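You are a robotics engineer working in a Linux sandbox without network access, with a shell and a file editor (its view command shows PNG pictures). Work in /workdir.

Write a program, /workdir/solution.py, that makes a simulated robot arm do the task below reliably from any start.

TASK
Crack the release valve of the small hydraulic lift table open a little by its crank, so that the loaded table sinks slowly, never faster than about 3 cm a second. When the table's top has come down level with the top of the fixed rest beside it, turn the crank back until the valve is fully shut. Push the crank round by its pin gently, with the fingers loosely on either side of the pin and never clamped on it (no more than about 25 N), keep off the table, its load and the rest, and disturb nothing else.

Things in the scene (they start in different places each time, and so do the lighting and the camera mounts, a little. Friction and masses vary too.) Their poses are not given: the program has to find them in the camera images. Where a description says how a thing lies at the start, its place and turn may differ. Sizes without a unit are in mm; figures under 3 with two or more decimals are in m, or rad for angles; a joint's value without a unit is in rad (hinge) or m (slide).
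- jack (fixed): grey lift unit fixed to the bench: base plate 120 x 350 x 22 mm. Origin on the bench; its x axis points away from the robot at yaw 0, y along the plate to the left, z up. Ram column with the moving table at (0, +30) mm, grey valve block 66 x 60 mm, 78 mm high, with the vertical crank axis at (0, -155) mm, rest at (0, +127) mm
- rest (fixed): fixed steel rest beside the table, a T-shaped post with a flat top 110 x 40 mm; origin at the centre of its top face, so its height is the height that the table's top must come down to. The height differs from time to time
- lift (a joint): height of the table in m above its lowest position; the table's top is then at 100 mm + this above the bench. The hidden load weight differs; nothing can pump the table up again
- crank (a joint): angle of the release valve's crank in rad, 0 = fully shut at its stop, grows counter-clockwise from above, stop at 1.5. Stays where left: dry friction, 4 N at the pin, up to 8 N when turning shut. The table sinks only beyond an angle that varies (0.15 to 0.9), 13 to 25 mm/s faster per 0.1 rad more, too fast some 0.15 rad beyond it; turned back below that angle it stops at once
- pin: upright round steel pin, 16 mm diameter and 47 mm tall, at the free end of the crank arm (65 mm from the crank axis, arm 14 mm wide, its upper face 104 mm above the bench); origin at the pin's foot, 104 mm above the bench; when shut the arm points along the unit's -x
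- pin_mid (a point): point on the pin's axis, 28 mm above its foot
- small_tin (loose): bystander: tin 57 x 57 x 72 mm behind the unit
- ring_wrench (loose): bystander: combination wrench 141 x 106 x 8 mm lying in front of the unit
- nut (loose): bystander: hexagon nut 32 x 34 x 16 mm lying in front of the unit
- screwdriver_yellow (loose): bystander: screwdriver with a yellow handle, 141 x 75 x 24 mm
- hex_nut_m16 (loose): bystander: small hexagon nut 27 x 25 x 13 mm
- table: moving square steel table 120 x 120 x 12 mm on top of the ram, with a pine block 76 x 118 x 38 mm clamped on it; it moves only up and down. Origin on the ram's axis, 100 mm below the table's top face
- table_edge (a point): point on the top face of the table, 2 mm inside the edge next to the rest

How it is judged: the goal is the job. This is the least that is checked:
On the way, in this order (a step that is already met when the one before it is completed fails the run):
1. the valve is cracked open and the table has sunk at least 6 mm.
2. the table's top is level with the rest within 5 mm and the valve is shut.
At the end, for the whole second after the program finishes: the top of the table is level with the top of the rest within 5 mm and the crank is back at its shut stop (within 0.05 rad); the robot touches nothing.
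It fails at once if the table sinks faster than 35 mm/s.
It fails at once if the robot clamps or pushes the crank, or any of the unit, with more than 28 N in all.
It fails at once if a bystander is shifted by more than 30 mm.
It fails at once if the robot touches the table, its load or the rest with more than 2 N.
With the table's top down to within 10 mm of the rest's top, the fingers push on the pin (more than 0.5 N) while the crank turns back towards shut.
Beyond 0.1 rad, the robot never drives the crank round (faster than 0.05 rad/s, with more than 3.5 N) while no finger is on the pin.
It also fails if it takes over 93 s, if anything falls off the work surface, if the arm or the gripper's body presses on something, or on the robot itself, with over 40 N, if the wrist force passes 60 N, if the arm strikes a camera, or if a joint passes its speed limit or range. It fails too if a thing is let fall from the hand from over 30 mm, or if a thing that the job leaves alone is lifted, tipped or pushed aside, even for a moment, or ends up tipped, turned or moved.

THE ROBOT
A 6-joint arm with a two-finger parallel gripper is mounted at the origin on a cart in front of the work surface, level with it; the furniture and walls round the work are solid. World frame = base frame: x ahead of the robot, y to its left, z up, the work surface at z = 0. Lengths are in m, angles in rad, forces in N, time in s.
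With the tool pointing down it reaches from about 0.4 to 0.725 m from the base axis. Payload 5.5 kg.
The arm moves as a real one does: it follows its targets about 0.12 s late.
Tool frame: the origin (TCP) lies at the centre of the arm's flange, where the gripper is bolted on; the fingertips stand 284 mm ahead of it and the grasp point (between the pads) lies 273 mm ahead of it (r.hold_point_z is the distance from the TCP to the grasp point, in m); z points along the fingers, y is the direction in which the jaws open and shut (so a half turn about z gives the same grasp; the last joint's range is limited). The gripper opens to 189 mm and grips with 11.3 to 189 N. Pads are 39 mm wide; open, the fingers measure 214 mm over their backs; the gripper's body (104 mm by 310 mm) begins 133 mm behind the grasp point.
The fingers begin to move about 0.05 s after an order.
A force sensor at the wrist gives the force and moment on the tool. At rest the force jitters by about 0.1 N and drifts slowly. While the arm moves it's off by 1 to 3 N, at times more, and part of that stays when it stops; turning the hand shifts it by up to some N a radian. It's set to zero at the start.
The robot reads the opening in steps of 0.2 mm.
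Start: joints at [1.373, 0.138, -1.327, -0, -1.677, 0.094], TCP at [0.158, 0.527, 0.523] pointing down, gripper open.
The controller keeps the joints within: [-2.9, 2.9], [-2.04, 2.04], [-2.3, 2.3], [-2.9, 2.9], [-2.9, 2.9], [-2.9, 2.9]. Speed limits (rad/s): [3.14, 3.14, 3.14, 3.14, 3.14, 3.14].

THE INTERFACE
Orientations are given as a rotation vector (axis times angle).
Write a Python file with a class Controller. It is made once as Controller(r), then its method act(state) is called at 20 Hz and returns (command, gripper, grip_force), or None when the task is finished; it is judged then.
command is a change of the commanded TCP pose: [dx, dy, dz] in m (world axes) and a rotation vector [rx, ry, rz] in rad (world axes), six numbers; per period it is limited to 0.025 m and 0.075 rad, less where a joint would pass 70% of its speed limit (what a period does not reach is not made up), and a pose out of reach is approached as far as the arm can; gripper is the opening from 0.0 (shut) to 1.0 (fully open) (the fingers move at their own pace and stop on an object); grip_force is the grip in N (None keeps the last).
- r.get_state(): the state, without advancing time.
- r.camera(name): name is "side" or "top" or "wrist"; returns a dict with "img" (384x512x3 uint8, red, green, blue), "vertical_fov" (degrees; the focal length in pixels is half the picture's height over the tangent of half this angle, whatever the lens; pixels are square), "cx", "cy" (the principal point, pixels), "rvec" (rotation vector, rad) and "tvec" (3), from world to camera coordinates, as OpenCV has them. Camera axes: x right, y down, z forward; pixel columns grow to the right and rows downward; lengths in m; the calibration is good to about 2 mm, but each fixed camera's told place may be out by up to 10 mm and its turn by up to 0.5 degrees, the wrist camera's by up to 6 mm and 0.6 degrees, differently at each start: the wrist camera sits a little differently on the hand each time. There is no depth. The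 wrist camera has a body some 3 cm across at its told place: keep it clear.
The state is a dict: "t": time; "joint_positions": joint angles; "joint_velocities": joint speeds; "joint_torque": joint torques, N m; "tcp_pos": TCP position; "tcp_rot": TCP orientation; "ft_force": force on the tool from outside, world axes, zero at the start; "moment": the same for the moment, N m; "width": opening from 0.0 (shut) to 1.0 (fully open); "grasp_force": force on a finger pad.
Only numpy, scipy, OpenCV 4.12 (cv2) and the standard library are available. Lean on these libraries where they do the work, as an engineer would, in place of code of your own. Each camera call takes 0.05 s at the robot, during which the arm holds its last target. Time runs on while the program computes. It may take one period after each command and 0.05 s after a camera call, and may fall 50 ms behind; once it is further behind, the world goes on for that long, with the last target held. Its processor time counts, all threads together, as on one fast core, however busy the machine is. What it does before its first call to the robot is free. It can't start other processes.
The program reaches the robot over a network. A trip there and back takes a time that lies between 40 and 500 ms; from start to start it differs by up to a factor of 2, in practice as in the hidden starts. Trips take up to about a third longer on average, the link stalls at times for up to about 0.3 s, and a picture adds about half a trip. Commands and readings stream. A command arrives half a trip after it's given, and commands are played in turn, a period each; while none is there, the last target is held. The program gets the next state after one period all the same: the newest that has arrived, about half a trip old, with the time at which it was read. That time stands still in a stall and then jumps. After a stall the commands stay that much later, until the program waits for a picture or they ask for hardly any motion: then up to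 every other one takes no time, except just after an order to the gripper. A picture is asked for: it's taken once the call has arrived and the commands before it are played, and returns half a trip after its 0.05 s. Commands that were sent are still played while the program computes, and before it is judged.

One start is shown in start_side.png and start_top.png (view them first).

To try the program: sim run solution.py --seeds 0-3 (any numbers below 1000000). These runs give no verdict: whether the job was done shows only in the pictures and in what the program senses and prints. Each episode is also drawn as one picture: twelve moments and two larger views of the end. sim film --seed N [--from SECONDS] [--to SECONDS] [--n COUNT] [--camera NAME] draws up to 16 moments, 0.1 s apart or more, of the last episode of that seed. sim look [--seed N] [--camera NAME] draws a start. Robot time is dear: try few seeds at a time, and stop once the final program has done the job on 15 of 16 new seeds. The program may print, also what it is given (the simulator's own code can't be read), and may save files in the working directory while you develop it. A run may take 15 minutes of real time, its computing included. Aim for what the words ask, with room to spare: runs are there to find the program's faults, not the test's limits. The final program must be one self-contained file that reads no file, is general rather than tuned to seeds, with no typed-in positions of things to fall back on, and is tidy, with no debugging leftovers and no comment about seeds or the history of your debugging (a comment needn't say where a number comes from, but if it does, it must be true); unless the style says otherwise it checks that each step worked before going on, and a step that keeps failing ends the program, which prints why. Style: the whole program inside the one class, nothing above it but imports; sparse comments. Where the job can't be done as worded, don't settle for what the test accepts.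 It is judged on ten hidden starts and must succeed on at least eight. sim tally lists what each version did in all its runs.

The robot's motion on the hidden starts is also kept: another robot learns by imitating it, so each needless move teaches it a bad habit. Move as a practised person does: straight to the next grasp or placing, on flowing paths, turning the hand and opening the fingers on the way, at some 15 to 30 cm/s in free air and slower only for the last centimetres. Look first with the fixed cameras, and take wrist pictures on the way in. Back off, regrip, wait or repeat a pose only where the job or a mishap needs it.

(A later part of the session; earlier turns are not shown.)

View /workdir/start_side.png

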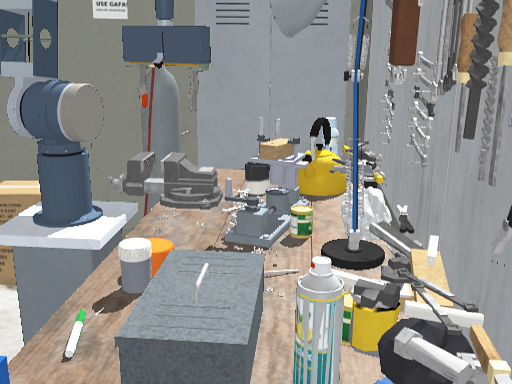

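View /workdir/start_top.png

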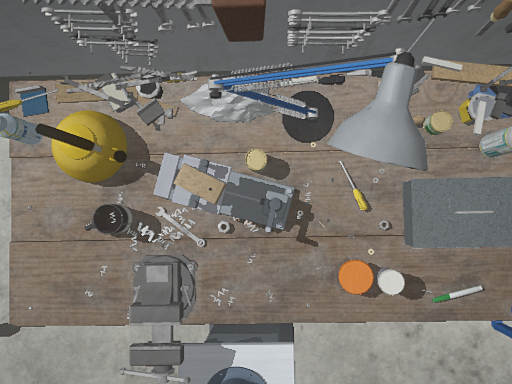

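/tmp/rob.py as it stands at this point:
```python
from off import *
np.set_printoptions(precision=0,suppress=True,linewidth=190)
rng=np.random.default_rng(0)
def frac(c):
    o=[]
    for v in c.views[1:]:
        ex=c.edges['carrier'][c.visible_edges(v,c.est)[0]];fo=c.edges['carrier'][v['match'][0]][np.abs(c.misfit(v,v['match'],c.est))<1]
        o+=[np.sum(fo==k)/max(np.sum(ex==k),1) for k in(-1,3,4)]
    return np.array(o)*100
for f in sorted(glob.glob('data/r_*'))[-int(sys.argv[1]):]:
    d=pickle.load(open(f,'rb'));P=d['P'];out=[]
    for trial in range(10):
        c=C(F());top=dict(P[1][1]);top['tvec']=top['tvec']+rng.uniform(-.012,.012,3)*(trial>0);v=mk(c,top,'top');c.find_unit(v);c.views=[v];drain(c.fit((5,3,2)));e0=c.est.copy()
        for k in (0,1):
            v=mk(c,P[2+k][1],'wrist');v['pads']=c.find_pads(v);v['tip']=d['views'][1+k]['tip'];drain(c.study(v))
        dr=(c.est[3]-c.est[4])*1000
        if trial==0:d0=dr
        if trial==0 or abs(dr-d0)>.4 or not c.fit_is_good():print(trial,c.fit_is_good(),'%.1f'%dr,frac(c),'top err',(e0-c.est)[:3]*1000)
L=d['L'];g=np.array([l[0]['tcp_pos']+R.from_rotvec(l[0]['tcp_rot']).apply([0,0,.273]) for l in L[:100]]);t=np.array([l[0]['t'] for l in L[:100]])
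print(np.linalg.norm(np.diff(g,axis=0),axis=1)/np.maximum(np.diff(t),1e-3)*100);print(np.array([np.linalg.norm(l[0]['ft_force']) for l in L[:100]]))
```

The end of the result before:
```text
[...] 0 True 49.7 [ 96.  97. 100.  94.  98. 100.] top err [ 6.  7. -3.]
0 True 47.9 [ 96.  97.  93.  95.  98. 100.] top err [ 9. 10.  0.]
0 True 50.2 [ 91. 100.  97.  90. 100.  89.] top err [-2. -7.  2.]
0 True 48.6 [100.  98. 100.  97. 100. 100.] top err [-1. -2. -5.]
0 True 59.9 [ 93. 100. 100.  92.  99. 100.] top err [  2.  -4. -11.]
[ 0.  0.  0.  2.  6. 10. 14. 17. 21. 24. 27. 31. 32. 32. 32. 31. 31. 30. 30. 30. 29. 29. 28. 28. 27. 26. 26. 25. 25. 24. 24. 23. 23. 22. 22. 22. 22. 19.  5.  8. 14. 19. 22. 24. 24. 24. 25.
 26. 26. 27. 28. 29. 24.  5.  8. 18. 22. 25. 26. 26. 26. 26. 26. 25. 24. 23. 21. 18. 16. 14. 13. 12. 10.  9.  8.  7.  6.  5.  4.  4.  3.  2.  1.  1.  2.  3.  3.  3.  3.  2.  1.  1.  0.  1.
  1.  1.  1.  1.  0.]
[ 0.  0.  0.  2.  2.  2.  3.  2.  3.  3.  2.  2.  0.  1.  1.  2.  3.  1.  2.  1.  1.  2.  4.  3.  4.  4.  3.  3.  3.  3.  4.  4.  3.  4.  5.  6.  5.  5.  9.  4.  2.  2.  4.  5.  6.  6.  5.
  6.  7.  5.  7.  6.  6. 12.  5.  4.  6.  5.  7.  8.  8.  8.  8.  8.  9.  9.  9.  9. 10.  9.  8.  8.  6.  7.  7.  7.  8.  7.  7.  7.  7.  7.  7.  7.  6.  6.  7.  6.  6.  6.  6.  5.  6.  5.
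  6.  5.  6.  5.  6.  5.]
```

```bash
cd /workdir; cat solution.py; cat > retry_tail.py <<'E'

Dev = Controller
class Controller(Dev):
    first = True
    def lower(s, drop, step):
        if s.first: drop -= 0.007
        s.first = False
        print("attempt", s.state["t"], round(drop * 1000, 1))
        return (yield from super().lower(drop, step))
E
cat solution.py devtail.py retry_tail.py > dev.py; sim run dev.py --seeds 31; python3 /tmp/sm.py 1
```

```text
import cv2
import numpy as np
from scipy.interpolate import CubicSpline
from scipy.optimize import least_squares
from scipy.spatial.transform import Rotation, Slerp


class Controller:
    """Lowers the lift table to its rest, watching it with the wrist camera while turning the crank."""

    class Failure(Exception):
        pass

    DT = 0.05
    FULL_OPENING, WIDE, LOOSE, GRIP = 0.189, 0.040, 0.022, 11.3
    CRANK_AXIS, CRANK_ARM, HOLD_HEIGHT = (0.0, -0.155), 0.065, 0.135
    SLACK = 0.046  # crank angle from the middle of the loose fingers to a finger bearing on the pin
    SHUT_DELAY = 0.40  # from the order to shut until the table stops, without the network's share
    FOLLOW = 0.65  # the hand turns less than the crank: the table stays in view and the wrist off the lamp
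    PAD_TIP = np.array([0.0165, 0.0, 0.282])

    # The estimate: the unit's x, y and yaw, the two heights, then each camera's error in turn and place.
    X, Y, YAW, TABLE, REST = range(5)
    CAMERA = {"top": slice(5, 11), "wrist": slice(11, 17)}
    SPREAD = np.r_[1, 1, 1, 1, 1, [0.005] * 3, [0.006] * 3, [0.006] * 3, [0.0035] * 3]

    # Boxes in the unit's frame, sized as their chamfered edges look: carrier, centre x and y, top z, size, turn,
    # and whether the edges are sought (the others only hide things).
    FIXED = -1
    PARTS = {
        "plate": (FIXED, 0, -0.020, 0.0215, (0.118, 0.3477, 0.0215), 0, True),
        "valve": (FIXED, 0, -0.155, 0.076, (0.0655, 0.059, 0.052), 0, True),
        "column": (FIXED, 0, 0.030, 0.080, (0.066, 0.066, 0.058), 0, False),
        "arm": (FIXED, -0.037, -0.155, 0.104, (0.074, 0.014, 0.008), 0, False),
        "hub": (FIXED, 0, -0.155, 0.106, (0.034, 0.034, 0.028), 0, False),
        "pin": (FIXED, -0.065, -0.155, 0.151, (0.016, 0.016, 0.047), 0, False),
        "post": (REST, 0, 0.127, -0.012, (0.040, 0.036, 0.090), 0, False),
        "rest": (REST, 0, 0.127, 0, (0.1086, 0.0388, 0.0107), 0, True),
        "table": (TABLE, 0, 0.030, 0, (0.1192, 0.1193, 0.0093), 0, True),
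        "block": (TABLE, 0, 0.030, 0.0387, (0.0542, 0.1092, 0.0362), -0.21, True),
        "near clamp": (TABLE, -0.046, 0.030, 0.053, (0.036, 0.025, 0.053), 0, False),
        "far clamp": (TABLE, 0.046, 0.030, 0.053, (0.036, 0.025, 0.053), 0, False),
    }

    def __init__(self, r):
        cv2.setNumThreads(1)
        self.r = r
        self.est = np.zeros(17)
        self.est[[self.TABLE, self.REST]] = 0.18, 0.14
        self.views = []
        self.edges = self.model_edges()
        self.opening = self.WIDE
        self.angle = self.rolled = self.lean = 0.0
        self.job = self.run()

    def act(self, state):
        self.state = state
        try:
            return next(self.job, None)
        except self.Failure as why:
            print("Stopped:", why)
            return None

    # ---- Model of the unit ----

    @staticmethod
    def turn(angle):
        c, s = np.cos(angle), np.sin(angle)
        return np.array([[c, -s, 0], [s, c, 0], [0, 0, 1]])

    def top_corners(self, name):
        _, x, y, top, (sx, sy, _), angle, _ = self.PARTS[name]
        return np.array([[sx, sy, 0], [-sx, sy, 0], [-sx, -sy, 0], [sx, -sy, 0]]) / 2 @ self.turn(angle).T + [x, y, top]

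    def model_edges(self):
        """Points on the level edges, with the edge's direction and the way up or down across the side face."""
        rows = []
        for part, (name, (carrier, *_, size, _, sought)) in enumerate(self.PARTS.items()):
            if not sought:
                continue
            corners = self.top_corners(name)
            for a, b in zip(corners, np.roll(corners, -1, 0)):
                length = np.linalg.norm(b - a)
                along = (b - a) / length
                for s in np.arange(0.004, length - 0.003, 0.006 if carrier == self.FIXED else 0.003):
                    rows.append((a + s * along, along, -size[2], carrier, part))
                    rows.append((a + s * along - [0, 0, size[2]], along, size[2], carrier, part))
        return dict(zip(("point", "along", "across", "carrier", "part"), map(np.array, zip(*rows))))

    def lifted(self, points, carrier, est):
        points = np.array(points, float)
        points[:, 2] += (carrier == self.TABLE) * est[self.TABLE] + (carrier == self.REST) * est[self.REST]
        return points

    def to_world(self, points, est):
        return points @ self.turn(est[self.YAW]).T + [est[self.X], est[self.Y], 0]

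    def camera_pose(self, view, est):
        error = est[self.CAMERA[view["name"]]]
        twist = cv2.Rodrigues(error[:3])[0]
        return twist @ view["R"], twist @ view["t"] + error[3:]

    def project(self, view, world, est):
        R, t = self.camera_pose(view, est)
        p = world @ R.T + t
        return view["f"] * p[:, :2] / p[:, 2:] + view["centre"]

    def pixels(self, view, points, carrier, est):
        return self.project(view, self.to_world(self.lifted(points, carrier, est), est), est)

    def visible_edges(self, view, est, carriers=None):
        """Indices, pixels and picture normals of the edge points that this view shows distinctly."""
        e = self.edges
        ids = np.arange(len(e["part"])) if carriers is None else np.flatnonzero(np.isin(e["carrier"], carriers))
        point, carrier, across = e["point"][ids], e["carrier"][ids], e["across"][ids]
        uv = self.pixels(view, point, carrier, est)
        along = self.pixels(view, point + 1e-3 * e["along"][ids], carrier, est) - uv
        normal = along[:, ::-1] * [1, -1] / np.linalg.norm(along, axis=1, keepdims=True)

        R, t = self.camera_pose(view, est)
        eye = (-R.T @ t - [est[self.X], est[self.Y], 0]) @ self.turn(est[self.YAW])
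        start = self.lifted(point, carrier, est)
        ray = eye - start
        facing = np.sum(np.cross(e["along"][ids], [0, 0, 1]) * ray, 1) > 0
        other = self.pixels(view, point + np.outer(across, [0, 0, 1]), carrier, est)
        face = np.abs(np.sum((other - uv) * normal, 1))
        keep = np.where(facing, (face > 3) | ((face < 1) & (across <= 0)), across <= 0)

        for part, (mount, x, y, top, size, angle, _) in enumerate(self.PARTS.values()):
            centre = self.lifted([[x, y, top - size[2] / 2]], mount, est)
            half = np.array(size) / 2 + [0.0015, 0.0015, -0.0005]
            origin, direction = (start - centre) @ self.turn(angle), ray @ self.turn(angle) + 1e-12
            a, b = (-half - origin) / direction, (half - origin) / direction
            hidden = np.maximum(np.minimum(a, b).max(1), 0) < np.maximum(a, b).min(1)
            keep &= ~hidden | (e["part"][ids] == part)

        keep &= np.all((uv > 4) & (uv < np.array(view["img"].shape[1::-1]) - 5), 1)
        if view["name"] == "wrist":
            below = uv[:, 1] - view["centre"][1]
            keep &= (below < 0) | ((below < 90) & (np.abs(uv[:, 0] - view["centre"][0]) > 60 + 0.8 * below))
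        return ids[keep], uv[keep], normal[keep]

    # ---- Vision ----

    def picture(self, name):
        c = self.r.camera(name)
        self.state = self.r.get_state()
        return {"name": name, "img": c["img"].astype(np.float32), "time": self.state["t"],
                "f": c["img"].shape[0] / 2 / np.tan(np.radians(c["vertical_fov"]) / 2),
                "centre": np.array([c["cx"], c["cy"]]),
                "R": Rotation.from_rotvec(c["rvec"]).as_matrix(), "t": np.array(c["tvec"])}

    def find_unit(self, view):
        """Rough pose from the top view: a yellowish block on a grey unit on a brown bench."""
        img = cv2.pyrDown(view["img"])
        yellow = np.clip((img[..., 1] - img[..., 2]) / (img[..., 1] + img[..., 2] + 10), -0.03, 0.25)
        est, eye = self.est.copy(), -view["R"].T @ view["t"]
        block = np.array([[0, 0.030, est[self.TABLE] + 0.038]])
        best = -1
        for est[self.YAW] in np.arange(-np.pi / 2, np.pi / 2, 0.08):
            est[:2] = eye[:2]
            outlines = [self.pixels(view, self.top_corners(name), self.PARTS[name][0], est) / 2
                        for name in ("plate", "rest", "table", "block")]
            low = np.vstack(outlines).min(0) - 4
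            template = np.full(np.ceil(np.vstack(outlines).max(0) + 4 - low).astype(int)[::-1], 0.1, np.float32)
            for outline, value in zip(outlines, (0, 0, 0, 0.2)):
                cv2.fillConvexPoly(template, np.round((outline - low) * 16).astype(np.int32), value, shift=4)
            _, score, _, at = cv2.minMaxLoc(cv2.matchTemplate(yellow, template, cv2.TM_CCOEFF_NORMED))
            if score > best:
                best, yaw, spot = score, est[self.YAW], 2 * (outlines[-1].mean(0) - low + at)
        if best < 0.45:
            raise self.Failure("the lift unit is not to be seen in the top picture")
        ray = view["R"].T @ np.r_[(spot - view["centre"]) / view["f"], 1]
        self.est[:2] = (eye + ray * (block[0, 2] - eye[2]) / ray[2] - self.turn(yaw) @ block[0])[:2]
        self.est[self.YAW] = yaw

    def search(self, view, reach=36):
        """Coarse joint search in a wrist picture for the unit's offset and the two heights."""
        smooth = cv2.GaussianBlur(cv2.log(view["img"] + 20), (0, 0), 1.0)
        gx, gy = cv2.Sobel(smooth, cv2.CV_32F, 1, 0), cv2.Sobel(smooth, cv2.CV_32F, 0, 1)
        maps = []
        for a in np.arange(8) * np.pi / 8:
            g = cv2.addWeighted(gx, np.cos(a), gy, np.sin(a), 0)
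            g = cv2.transform(g * g, np.ones((1, 3)))
            maps.append(np.pad(g / (g + 0.25), reach))
        windows = np.lib.stride_tricks.sliding_window_view(np.array(maps), (2 * reach + 1,) * 2, (1, 2))
        offsets, heights = np.linspace(-0.033, 0.033, 67), np.arange(0.095, 0.25, 0.002)
        yield

        def scores(carrier, trials):
            ids, _, normal = self.visible_edges(view, self.est, [carrier])
            if len(ids) < 8:
                return np.zeros((len(trials), len(offsets), len(offsets)))
            some = np.linspace(0, len(ids) - 1, 80).astype(int)
            bins = np.round(np.arctan2(normal[some, 1], normal[some, 0]) * 8 / np.pi).astype(int) % 8
            est, out = self.est.copy(), []
            for height in trials:
                est[[self.TABLE, self.REST]] = height
                world = self.to_world(self.lifted(self.edges["point"][ids[some]], carrier, est), est)
                u, v = np.clip(np.round(self.project(view, world, est)), 0, np.array(smooth.shape[1::-1]) - 1).astype(int).T
                depth = np.mean(world @ view["R"][2]) + view["t"][2]
                shifts = np.clip(np.round(offsets * view["f"] / depth), -reach, reach).astype(int) + reach
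                out.append(windows[bins, v, u].mean(0)[np.ix_(shifts, shifts)])
            return np.array(out)

        total = scores(self.FIXED, [0]) + scores(self.TABLE, heights)
        yield
        rest = scores(self.REST, heights)
        total += np.maximum.accumulate(rest)
        k, v, u = np.unravel_index(total.argmax(), total.shape)
        self.est[:2] += np.linalg.solve(view["R"][:2, :2], offsets[[u, v]])
        self.est[[self.TABLE, self.REST]] = heights[k], heights[rest[:k + 1, v, u].argmax()]

    def match_edges(self, view, est, reach, carriers=None):
        """Looks along each model edge's normal for the step in the picture."""
        ids, uv, normal = self.visible_edges(view, est, carriers)
        if not len(ids):
            return ids, uv, normal
        steps = np.arange(-reach - 1, reach + 1.01, 0.5)
        profile = 0
        for side in (-1, 0, 1):
            at = (uv + side * normal[:, ::-1] * [1, -1])[:, None] + steps[:, None] * normal[:, None]
            profile += cv2.remap(view["img"], at.astype(np.float32), None, cv2.INTER_LINEAR, None, cv2.BORDER_REPLICATE)
        slope = np.linalg.norm(profile[:, 2:] - profile[:, :-2], axis=2) / 3
        inner, steps = slope[:, 1:-1], steps[2:-2]
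        peaks = (inner >= slope[:, :-2]) & (inner > slope[:, 2:]) & (inner > 5)
        k = np.argmax(peaks * np.sqrt(inner) * np.exp(-(steps / reach) ** 2), 1)
        rows = np.arange(len(ids))
        a, b, c = (slope[rows, k + i] for i in range(3))
        offset = steps[k] + 0.25 * (a - c) / np.minimum(a - 2 * b + c, -1e-6)
        found = peaks[rows, k]
        return ids[found], (uv + offset[:, None] * normal)[found], normal[found]

    def misfit(self, view, match, est):
        ids, uv, normal = match
        return np.sum((self.pixels(view, self.edges["point"][ids], self.edges["carrier"][ids], est) - uv) * normal, 1)

    def find_pads(self, view):
        """Where the point midway between the red pads' tips shows; it ties the wrist camera to the fingers."""
        u0, v0 = (view["centre"] + [-70, -10]).astype(int)
        img = view["img"][v0:v0 + 110, u0:u0 + 140]
        red = (img[..., 0] > 2.2 * img[..., 1] + 8).astype(np.uint8)
        stats = cv2.connectedComponentsWithStats(red)[2][1:]
        pads = stats[(stats[:, 3] > 55) & (stats[:, 3] < 80) & (stats[:, 2] < 20)]
        if len(pads) != 2:
            return None
        return np.array([u0 + np.mean(pads[:, 0] + (pads[:, 2] - 1) / 2), v0 + pads[:, 1].mean() - 0.5])

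    def fit(self, reaches):
        """Fits the estimate to all the views kept so far, a little per control period."""
        for reach in reaches:
            for view in self.views[1:] or self.views:
                view["match"] = self.match_edges(view, self.est, reach if view is self.views[-1] else min(reach, 3))
            before = np.r_[self.est[:5], np.zeros(12)]
            yield

            def residuals(est):
                out = [(est - before) / self.SPREAD]
                for view in self.views:
                    miss = self.misfit(view, view["match"], est)
                    out.append(0.7 * miss / (1 + (3 * miss / reach) ** 2) ** 0.25)
                    if view.get("pads") is not None:
                        out.append(2 * (self.project(view, view["tip"], est)[0] - view["pads"]))
                return np.concatenate(out)

            self.est = least_squares(residuals, self.est, x_scale=0.01, max_nfev=4).x
            yield

    def study(self, view):
        if len(self.views) == 1:
            yield from self.search(view)
        self.views.append(view)
        yield from self.fit((5, 3, 2))

    def fit_is_good(self):
        for view in self.views[1:]:
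            expected = self.edges["carrier"][self.visible_edges(view, self.est)[0]]
            found = self.edges["carrier"][view["match"][0]][np.abs(self.misfit(view, view["match"], self.est)) < 1]
            for carrier, share in ((self.FIXED, 0.4), (self.TABLE, 0.72), (self.REST, 0.6)):
                if np.sum(found == carrier) < max(share * np.sum(expected == carrier), 4):
                    return False
        return any(view["pads"] is not None for view in self.views[1:])

    def confirm_fit(self, rough):
        """Starts afresh from the later wrist picture if the model does not match both."""
        if not self.fit_is_good():
            self.est, self.views, again = rough.copy(), self.views[:1], self.views[:0:-1]
            for view in again:
                list(self.study(view))
            if not self.fit_is_good():
                raise self.Failure("the wrist pictures do not match the unit's shape")

    def table_height(self, view, guess):
        """The table's height in one wrist picture, or None if its edges are not found."""
        est = self.est.copy()
        est[self.TABLE] = guess
        for reach in (6, 2.5):
            match = self.match_edges(view, est, reach, [self.TABLE])
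            if len(match[0]) < 10:
                return None
            miss = self.misfit(view, match, est)
            gain = (self.misfit(view, match, est + 1e-3 * np.eye(17)[self.TABLE]) - miss) / 1e-3
            trials = np.linspace(-0.001, 0.001, 81) * reach
            start = trials[np.exp(-(miss + trials[:, None] * gain) ** 2).sum(1).argmax()]
            fit = least_squares(lambda d: miss + d * gain, [start], loss="cauchy", f_scale=0.4, x_scale=1e-3)
            est[self.TABLE] += fit.x[0]
        return est[self.TABLE] if np.sum((np.abs(fit.fun) < 0.8) & (np.abs(gain) > 250)) >= 10 else None

    # ---- Motion ----

    def hand_at(self, angle):
        """Grasp point and hand orientation that put the middle of the fingers at this crank angle."""
        pin = np.r_[self.CRANK_AXIS, self.HOLD_HEIGHT] - (self.CRANK_ARM + self.rolled) * self.turn(angle)[:, 0]
        rot = Rotation.from_euler("ZYX", [self.unit[self.YAW] + self.FOLLOW * angle, -self.lean, np.pi])
        return self.to_world(pin, self.unit), rot

    def grasp_point(self):
        return self.state["tcp_pos"] + Rotation.from_rotvec(self.state["tcp_rot"]).apply([0, 0, self.r.hold_point_z])

    def hand_angle(self):
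        x, y, _ = (self.to_world(np.r_[self.CRANK_AXIS, 0], self.unit) - self.grasp_point()) @ self.turn(self.unit[self.YAW])
        return np.arctan2(y, x)

    def push(self):
        """Force on the one pad that bears on the pin; the reading is half of it."""
        return 2 * self.state["grasp_force"]

    def command(self, grasp, rot):
        pos = grasp - rot.apply([0, 0, self.r.hold_point_z])
        delta = np.r_[pos - self.pos, (rot * self.rot.inv()).as_rotvec()]
        self.pos, self.rot = pos, rot
        return delta, self.opening / self.FULL_OPENING, self.GRIP

    def turn_by(self, step):
        # The hand gives way outwards, so that the pin rolls on the pad instead of rubbing.
        self.rolled += abs(step) * (1 - self.FOLLOW) * self.LOOSE / 2
        self.angle += step
        return self.command(*self.hand_at(self.angle))

    def approach(self, tip_in_camera):
        """One sweep past the unit and down round the pin, with two wrist pictures on the way."""
        rough, first_rot = self.est.copy(), self.rot
        self.unit = rough.copy()
        pin = self.hand_at(0)[0]
        self.lean = np.interp(np.hypot(*pin[:2]), (0.43, 0.55), (0.22, 0.42))
        via = self.to_world(np.array([[-0.135, 0.180, 0.275], [-0.115, -0.010, 0.255], [-0.075, -0.135, 0.205]]), rough)
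        points = np.vstack([self.grasp_point(), via, pin + [0, 0, 0.032], pin])
        knots = np.r_[0, np.cumsum(np.linalg.norm(np.diff(points, axis=0), axis=1))]
        path = CubicSpline(knots, points, bc_type=("natural", (1, [0, 0, -1])))
        looks, thinking, confirmed, s, speed = list(knots[1:3]), iter(()), False, 0, 0
        while s < knots[-1]:
            speed = min(speed + 0.03, 0.26, 0.025 + 2.5 * (knots[-1] - s))
            if confirmed and np.linalg.norm((self.est - self.unit)[:2]) > 0.004:
                speed = 0
            s = min(s + speed * self.DT, knots[-1])
            self.unit += np.clip(0.35 * (self.est - self.unit), -0.003, 0.003)
            goal, rot = self.hand_at(0)
            turned = np.sin(np.pi / 2 * min(s / knots[2], 1)) ** 2
            if knots[-1] - s < 0.012:
                self.opening = self.LOOSE
            yield self.command(path(s) + goal - pin, Slerp([0, 1], Rotation.concatenate([first_rot, rot]))(turned))
            if np.linalg.norm(self.state["ft_force"]) > 25:
                raise self.Failure("the hand met something on its way to the pin")
            if looks and s >= looks[0]:
                looks.pop(0)
                list(thinking)
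                view = self.picture("wrist")
                view["pads"], view["tip"] = self.find_pads(view), (tip_in_camera[None] - view["t"]) @ view["R"]
                thinking = self.study(view)
            elif not confirmed and s >= knots[3]:
                list(thinking)
                self.confirm_fit(rough)
                confirmed = True
            else:
                next(thinking, None)

    def lower(self, drop, step):
        """Opens the valve a step per picture until the table sinks; returns when it is time to shut, or with a complaint."""
        free = self.SLACK + 0.10 - self.angle
        for part in np.diff(np.sin(np.linspace(0, np.pi / 2, 11)) ** 2):
            if self.angle < 0:
                self.rolled /= 2
            else:
                self.opening = self.LOOSE
            yield self.turn_by(free * part)
        times, heights, speed, steady, missed, felt = [], [], 0, 0, 0, False
        while True:
            view = self.picture("wrist")
            height = self.table_height(view, self.height - (speed * (view["time"] - times[-1]) if times else 0))
            missed = missed + 1 if height is None else 0
            if missed > 1:
                return "the table's edge cannot be made out"
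            if missed:
                continue
            if not times:
                self.first_height = top = height
            self.height = height
            times, heights, steady = times[-6:] + [view["time"]], heights[-6:] + [height], steady + 1
            if height > top - 0.001:
                top = np.median(heights)
            cycles = np.maximum(np.diff(times), self.DT)
            if len(cycles):
                speed = np.median((-np.diff(heights) / cycles)[-max(steady - 2, 1):])

            if speed > 0.002 and height < top - 0.001:
                # A picture that was held up looks too high, so the lowest forecast counts.
                now = np.min((np.array(heights) - speed * (times[-1] - np.array(times)))[-min(steady, 3):])
                cycle = np.median(cycles[-3:])
                spare = (now - (top - drop)) / speed - self.SHUT_DELAY - cycle
                if spare < cycle + 2 * self.DT:
                    for _ in range(round(spare / self.DT)):
                        yield self.turn_by(0)
                    self.height = top - drop
                    return None

            felt |= self.push() > 0.2
            if speed > 0.02:
                return "the table sinks too fast"
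            if self.push() > 14:
                return "the crank is stuck"
            if self.angle > 0.3 and not felt:
                return "the pin is not between the fingers"
            if self.angle > 1.15:
                return "the table does not sink although the valve is open"
            if speed < 0.0008 or (speed < 0.005 and steady > 2):
                more, steady = min(step, (0.0065 - speed) / 0.25), 0
                yield self.turn_by(more / 2)
                yield self.turn_by(more / 2)
            else:
                yield self.turn_by(0)

    def shut(self):
        """Turns back briskly, then feels for the stop; tells whether it was found where it should be."""
        rate, friction, read_at = 0, 3, None
        while self.angle > -self.SLACK - 0.08:
            ahead = max(self.angle + self.SLACK - 0.028, 0)
            rate = min(rate + 0.25, 0.65, 0.04 + np.sqrt(3 * ahead), 0.04 + 0.5 * ahead / self.DT)
            blind = ahead < 0.002 and self.state["t"] == read_at
            read_at = self.state["t"]
            yield self.turn_by(0 if blind else -rate * self.DT)
            near = self.hand_angle() < -self.SLACK + 0.03
            if self.push() > (friction + 1.5 if near else 16):
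                return near
            if not near:
                friction = max(self.push(), 3)
        return False

    def withdraw(self):
        grasp, rot = self.hand_at(self.angle)
        for u in np.r_[np.linspace(0, 1, 12)[1:], 1, 1]:
            yield self.command(grasp + [0, 0, 0.06 * np.sin(np.pi / 2 * u) ** 2], rot)

    def level_table(self):
        """Lowers, shuts and checks; returns what is wrong at the end, if anything."""
        self.height, drop = self.est[self.TABLE], self.est[self.TABLE] - self.est[self.REST]
        for step in (0.018, 0.010, 0.008):
            self.first_height = self.height
            complaint = yield from self.lower(drop, step)
            is_shut = yield from self.shut()
            self.opening = self.WIDE
            yield self.turn_by(0)
            if not is_shut:
                return complaint or "the crank's shut stop was not felt where it should be"
            height = self.table_height(self.picture("wrist"), self.height)
            if height is None:
                return complaint or "the table's final height cannot be made out"
            self.height, drop = height, drop - (self.first_height - height)
            if drop < 0.0035:
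                print(f"The valve is shut, with the table's top {1000 * drop:+.1f} mm from the rest's.")
                return "the table has gone too low and cannot be raised" if drop < -0.005 else None
        return complaint or "the table keeps stopping too high"

    def run(self):
        self.pos, self.rot = self.state["tcp_pos"].copy(), Rotation.from_rotvec(self.state["tcp_rot"])
        mount = self.picture("wrist")
        tip_in_camera = mount["R"] @ (self.pos + self.rot.apply(self.PAD_TIP)) + mount["t"]
        self.views.append(self.picture("top"))
        self.find_unit(self.views[0])
        list(self.fit((5, 3, 2)))
        yield from self.approach(tip_in_camera)
        complaint = yield from self.level_table()
        yield from self.withdraw()
        if complaint:
            raise self.Failure(complaint)
seed 31: ran (38.67 s, 0.18 s of it while the program computed)
  peaks (forces smoothed over 0.04 s; joint_speed as a share of its limit): {'wrist_N': 13.37, 'joint_speed': 0.29}
  printed:
    attempt 4.6833 58.1
    attempt 19.2667 8.0
    The valve is shut, with the table's top +0.7 mm from the rest's.
    data/r_1799219964961.pkl est [591.6, 24.5, -113.1, 187.7, 122.6] t 34.0417
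seed 31 drawn, picture: /workdir/pics/film_17_31.png
1 run
data/r_1799219964961.pkl [ 591.56   24.55 -113.13  187.71  122.59] unit-est [-0. -0. -0.]
    plate 15/15 -0.01±0.16 | valve 12/14 -0.43±0.46 | rest 45/45 0.09±0.04 | table 102/103 0.01±0.10 | block 93/94 -0.04±0.12 |  [262.25 203.  ]
    plate 26/26 -0.05±0.02 | valve 32/46 -0.19±0.67 | rest 45/45 -0.02±0.08 | table 66/66 -0.04±0.23 | block 103/109 -0.12±0.21 |  [262.25 202.5 ]
    open contact 0.028..0.048 stop -0.048 end -0.067 fric 7.5 gmax 10.3 Fmax 13.8 | amax 0.58 v 5.0 vmax 9.9 h0 +0.04 drift -0.31 jump 0.04 cyc 0.24 maxcyc 3.29  T 5.3 30.5 34.0
    INSPECT table-rest +0.15  rest -0.44
```

```bash
cd /workdir; python3 - <<'E'
s=open('solution.py').read()
def rep(a,b):
    global s
    assert a in s,a
    s=s.replace(a,b)
a=s.index("    def fit_is_good");b=s.index("    def confirm_fit")
s=s[:a]+'''    def fit_is_good(self):
        support = 0
        for view in self.views[1:]:
            sought = self.visible_edges(view, self.est)[0]
            hit = view["match"][0][np.abs(self.misfit(view, view["match"], self.est)) < 1]
            expected, found = (np.sum(self.edges["carrier"][ids, None] == [self.FIXED, self.TABLE, self.REST], 0)
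                               for ids in (sought, hit))
            if np.any(found < expected * [0.5, 0.75, 0.65] - 3):
                return False
            support += found
        return np.all(support > 25) and any(view["pads"] is not None for view in self.views[1:])

'''+s[b:]
rep('''        block = np.array([[0, 0.030, est[self.TABLE] + 0.038]])
        best = -1
        for est[self.YAW] in np.arange(-np.pi / 2, np.pi / 2, 0.08):
            est[:2] = eye[:2]
''','''        block = self.top_corners("block").mean(0) + [0, 0, est[self.TABLE]]
        best = -1
        for trial in np.arange(-np.pi / 2, np.pi / 2, 0.08):
            est[:3] = eye[0], eye[1], trial
''')
rep("best, yaw, spot = score, est[self.YAW],","best, yaw, spot = score, trial,")
rep("(block[0, 2] - eye[2]) / ray[2] - self.turn(yaw) @ block[0])","(block[2] - eye[2]) / ray[2] - self.turn(yaw) @ block)")
rep('''        if view["name"] == "wrist":
            below''','''        if view["name"] == "wrist":  # the fingers fill the lower middle
            below''')
rep('''        self.est[[self.TABLE, self.REST]] = 0.18, 0.14
''','''        self.est[[self.TABLE, self.REST]] = 0.18, 0.14  # only starts the search; both are measured
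''')
rep('''"""Opens the valve a step per picture until the table sinks; returns when it is time to shut, or with a complaint."""''','''"""Opens a step per picture until the table sinks; returns when it is time to shut, or with a complaint."""''')
open('solution.py','w').write(s)
E
OMP_NUM_THREADS=1 python3 /tmp/rob.py 2 | head -3; sim run solution.py --seeds 100-107
```

```text
0 True 60.0 [ 93. 100. 100.  92.  99. 100.] top err [  2.  -4. -11.]
0 True 65.1 [ 93.  99. 100.  81.  96. 100.] top err [ 14.   2. -10.]
[ 0.  0.  0.  2.  6.  8. 11. 15. 19. 22. 25. 29. 30. 31. 30. 30. 30. 29. 29. 29. 28. 28. 28. 27. 27. 27. 27. 26. 26. 25. 25. 25. 24. 24. 24. 24. 23. 23. 23. 19.  5.  6. 15. 21. 24. 27. 28.
seed 100: ran (20.25 s, 0.07 s of it while the program computed)
  peaks (forces smoothed over 0.04 s; joint_speed as a share of its limit): {'wrist_N': 15.72, 'joint_speed': 0.26}
  printed:
    Stopped: the crank's shut stop was not felt where it should be
seed 101: ran (19.52 s, 0.06 s of it while the program computed)
  peaks (forces smoothed over 0.04 s; joint_speed as a share of its limit): {'wrist_N': 12.88, 'joint_speed': 0.26}
  printed:
    The valve is shut, with the table's top +1.0 mm from the rest's.
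seed 102: ran (17.26 s, 0.11 s of it while the program computed)
  peaks (forces smoothed over 0.04 s; joint_speed as a share of its limit): {'wrist_N': 10.71, 'joint_speed': 0.26}
  printed:
    The valve is shut, with the table's top +1.3 mm from the rest's.
seed 103: ran (24.37 s, 0.14 s of it while the program computed)
  peaks (forces smoothed over 0.04 s; joint_speed as a share of its limit): {'wrist_N': 12.36, 'joint_speed': 0.3}
  printed:
    The valve is shut, with the table's top -0.6 mm from the rest's.
seed 104: ran (19.22 s, 0.12 s of it while the program computed)
  peaks (forces smoothed over 0.04 s; joint_speed as a share of its limit): {'wrist_N': 16.45, 'joint_speed': 0.25}
  printed:
    The valve is shut, with the table's top +1.4 mm from the rest's.
seed 105: ran (19.16 s, 0.07 s of it while the program computed)
  peaks (forces smoothed over 0.04 s; joint_speed as a share of its limit): {'wrist_N': 13.67, 'joint_speed': 0.27}
  printed:
    The valve is shut, with the table's top +1.0 mm from the rest's.
seed 106: ran (5.53 s, 0.28 s of it while the program computed)
  peaks (forces smoothed over 0.04 s; joint_speed as a share of its limit): {'wrist_N': 5.91, 'joint_speed': 0.26}
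  printed:
    Stopped: the wrist pictures do not match the unit's shape
seed 107: ran (24.55 s, 0.07 s of it while the program computed)
  peaks (forces smoothed over 0.04 s; joint_speed as a share of its limit): {'wrist_N': 10.8, 'joint_speed': 0.27}
  printed:
    The valve is shut, with the table's top +0.8 mm from the rest's.
seed 100 drawn, picture: /workdir/pics/film_25_100.png
seed 101 drawn, picture: /workdir/pics/film_25_101.png
seed 102 drawn, picture: /workdir/pics/film_25_102.png
seed 103 drawn, picture: /workdir/pics/film_25_103.png
seed 104 drawn, picture: /workdir/pics/film_25_104.png
seed 105 drawn, picture: /workdir/pics/film_25_105.png
seed 106 drawn, picture: /workdir/pics/film_25_106.png
seed 107 drawn, picture: /workdir/pics/film_25_107.png
8 run
```

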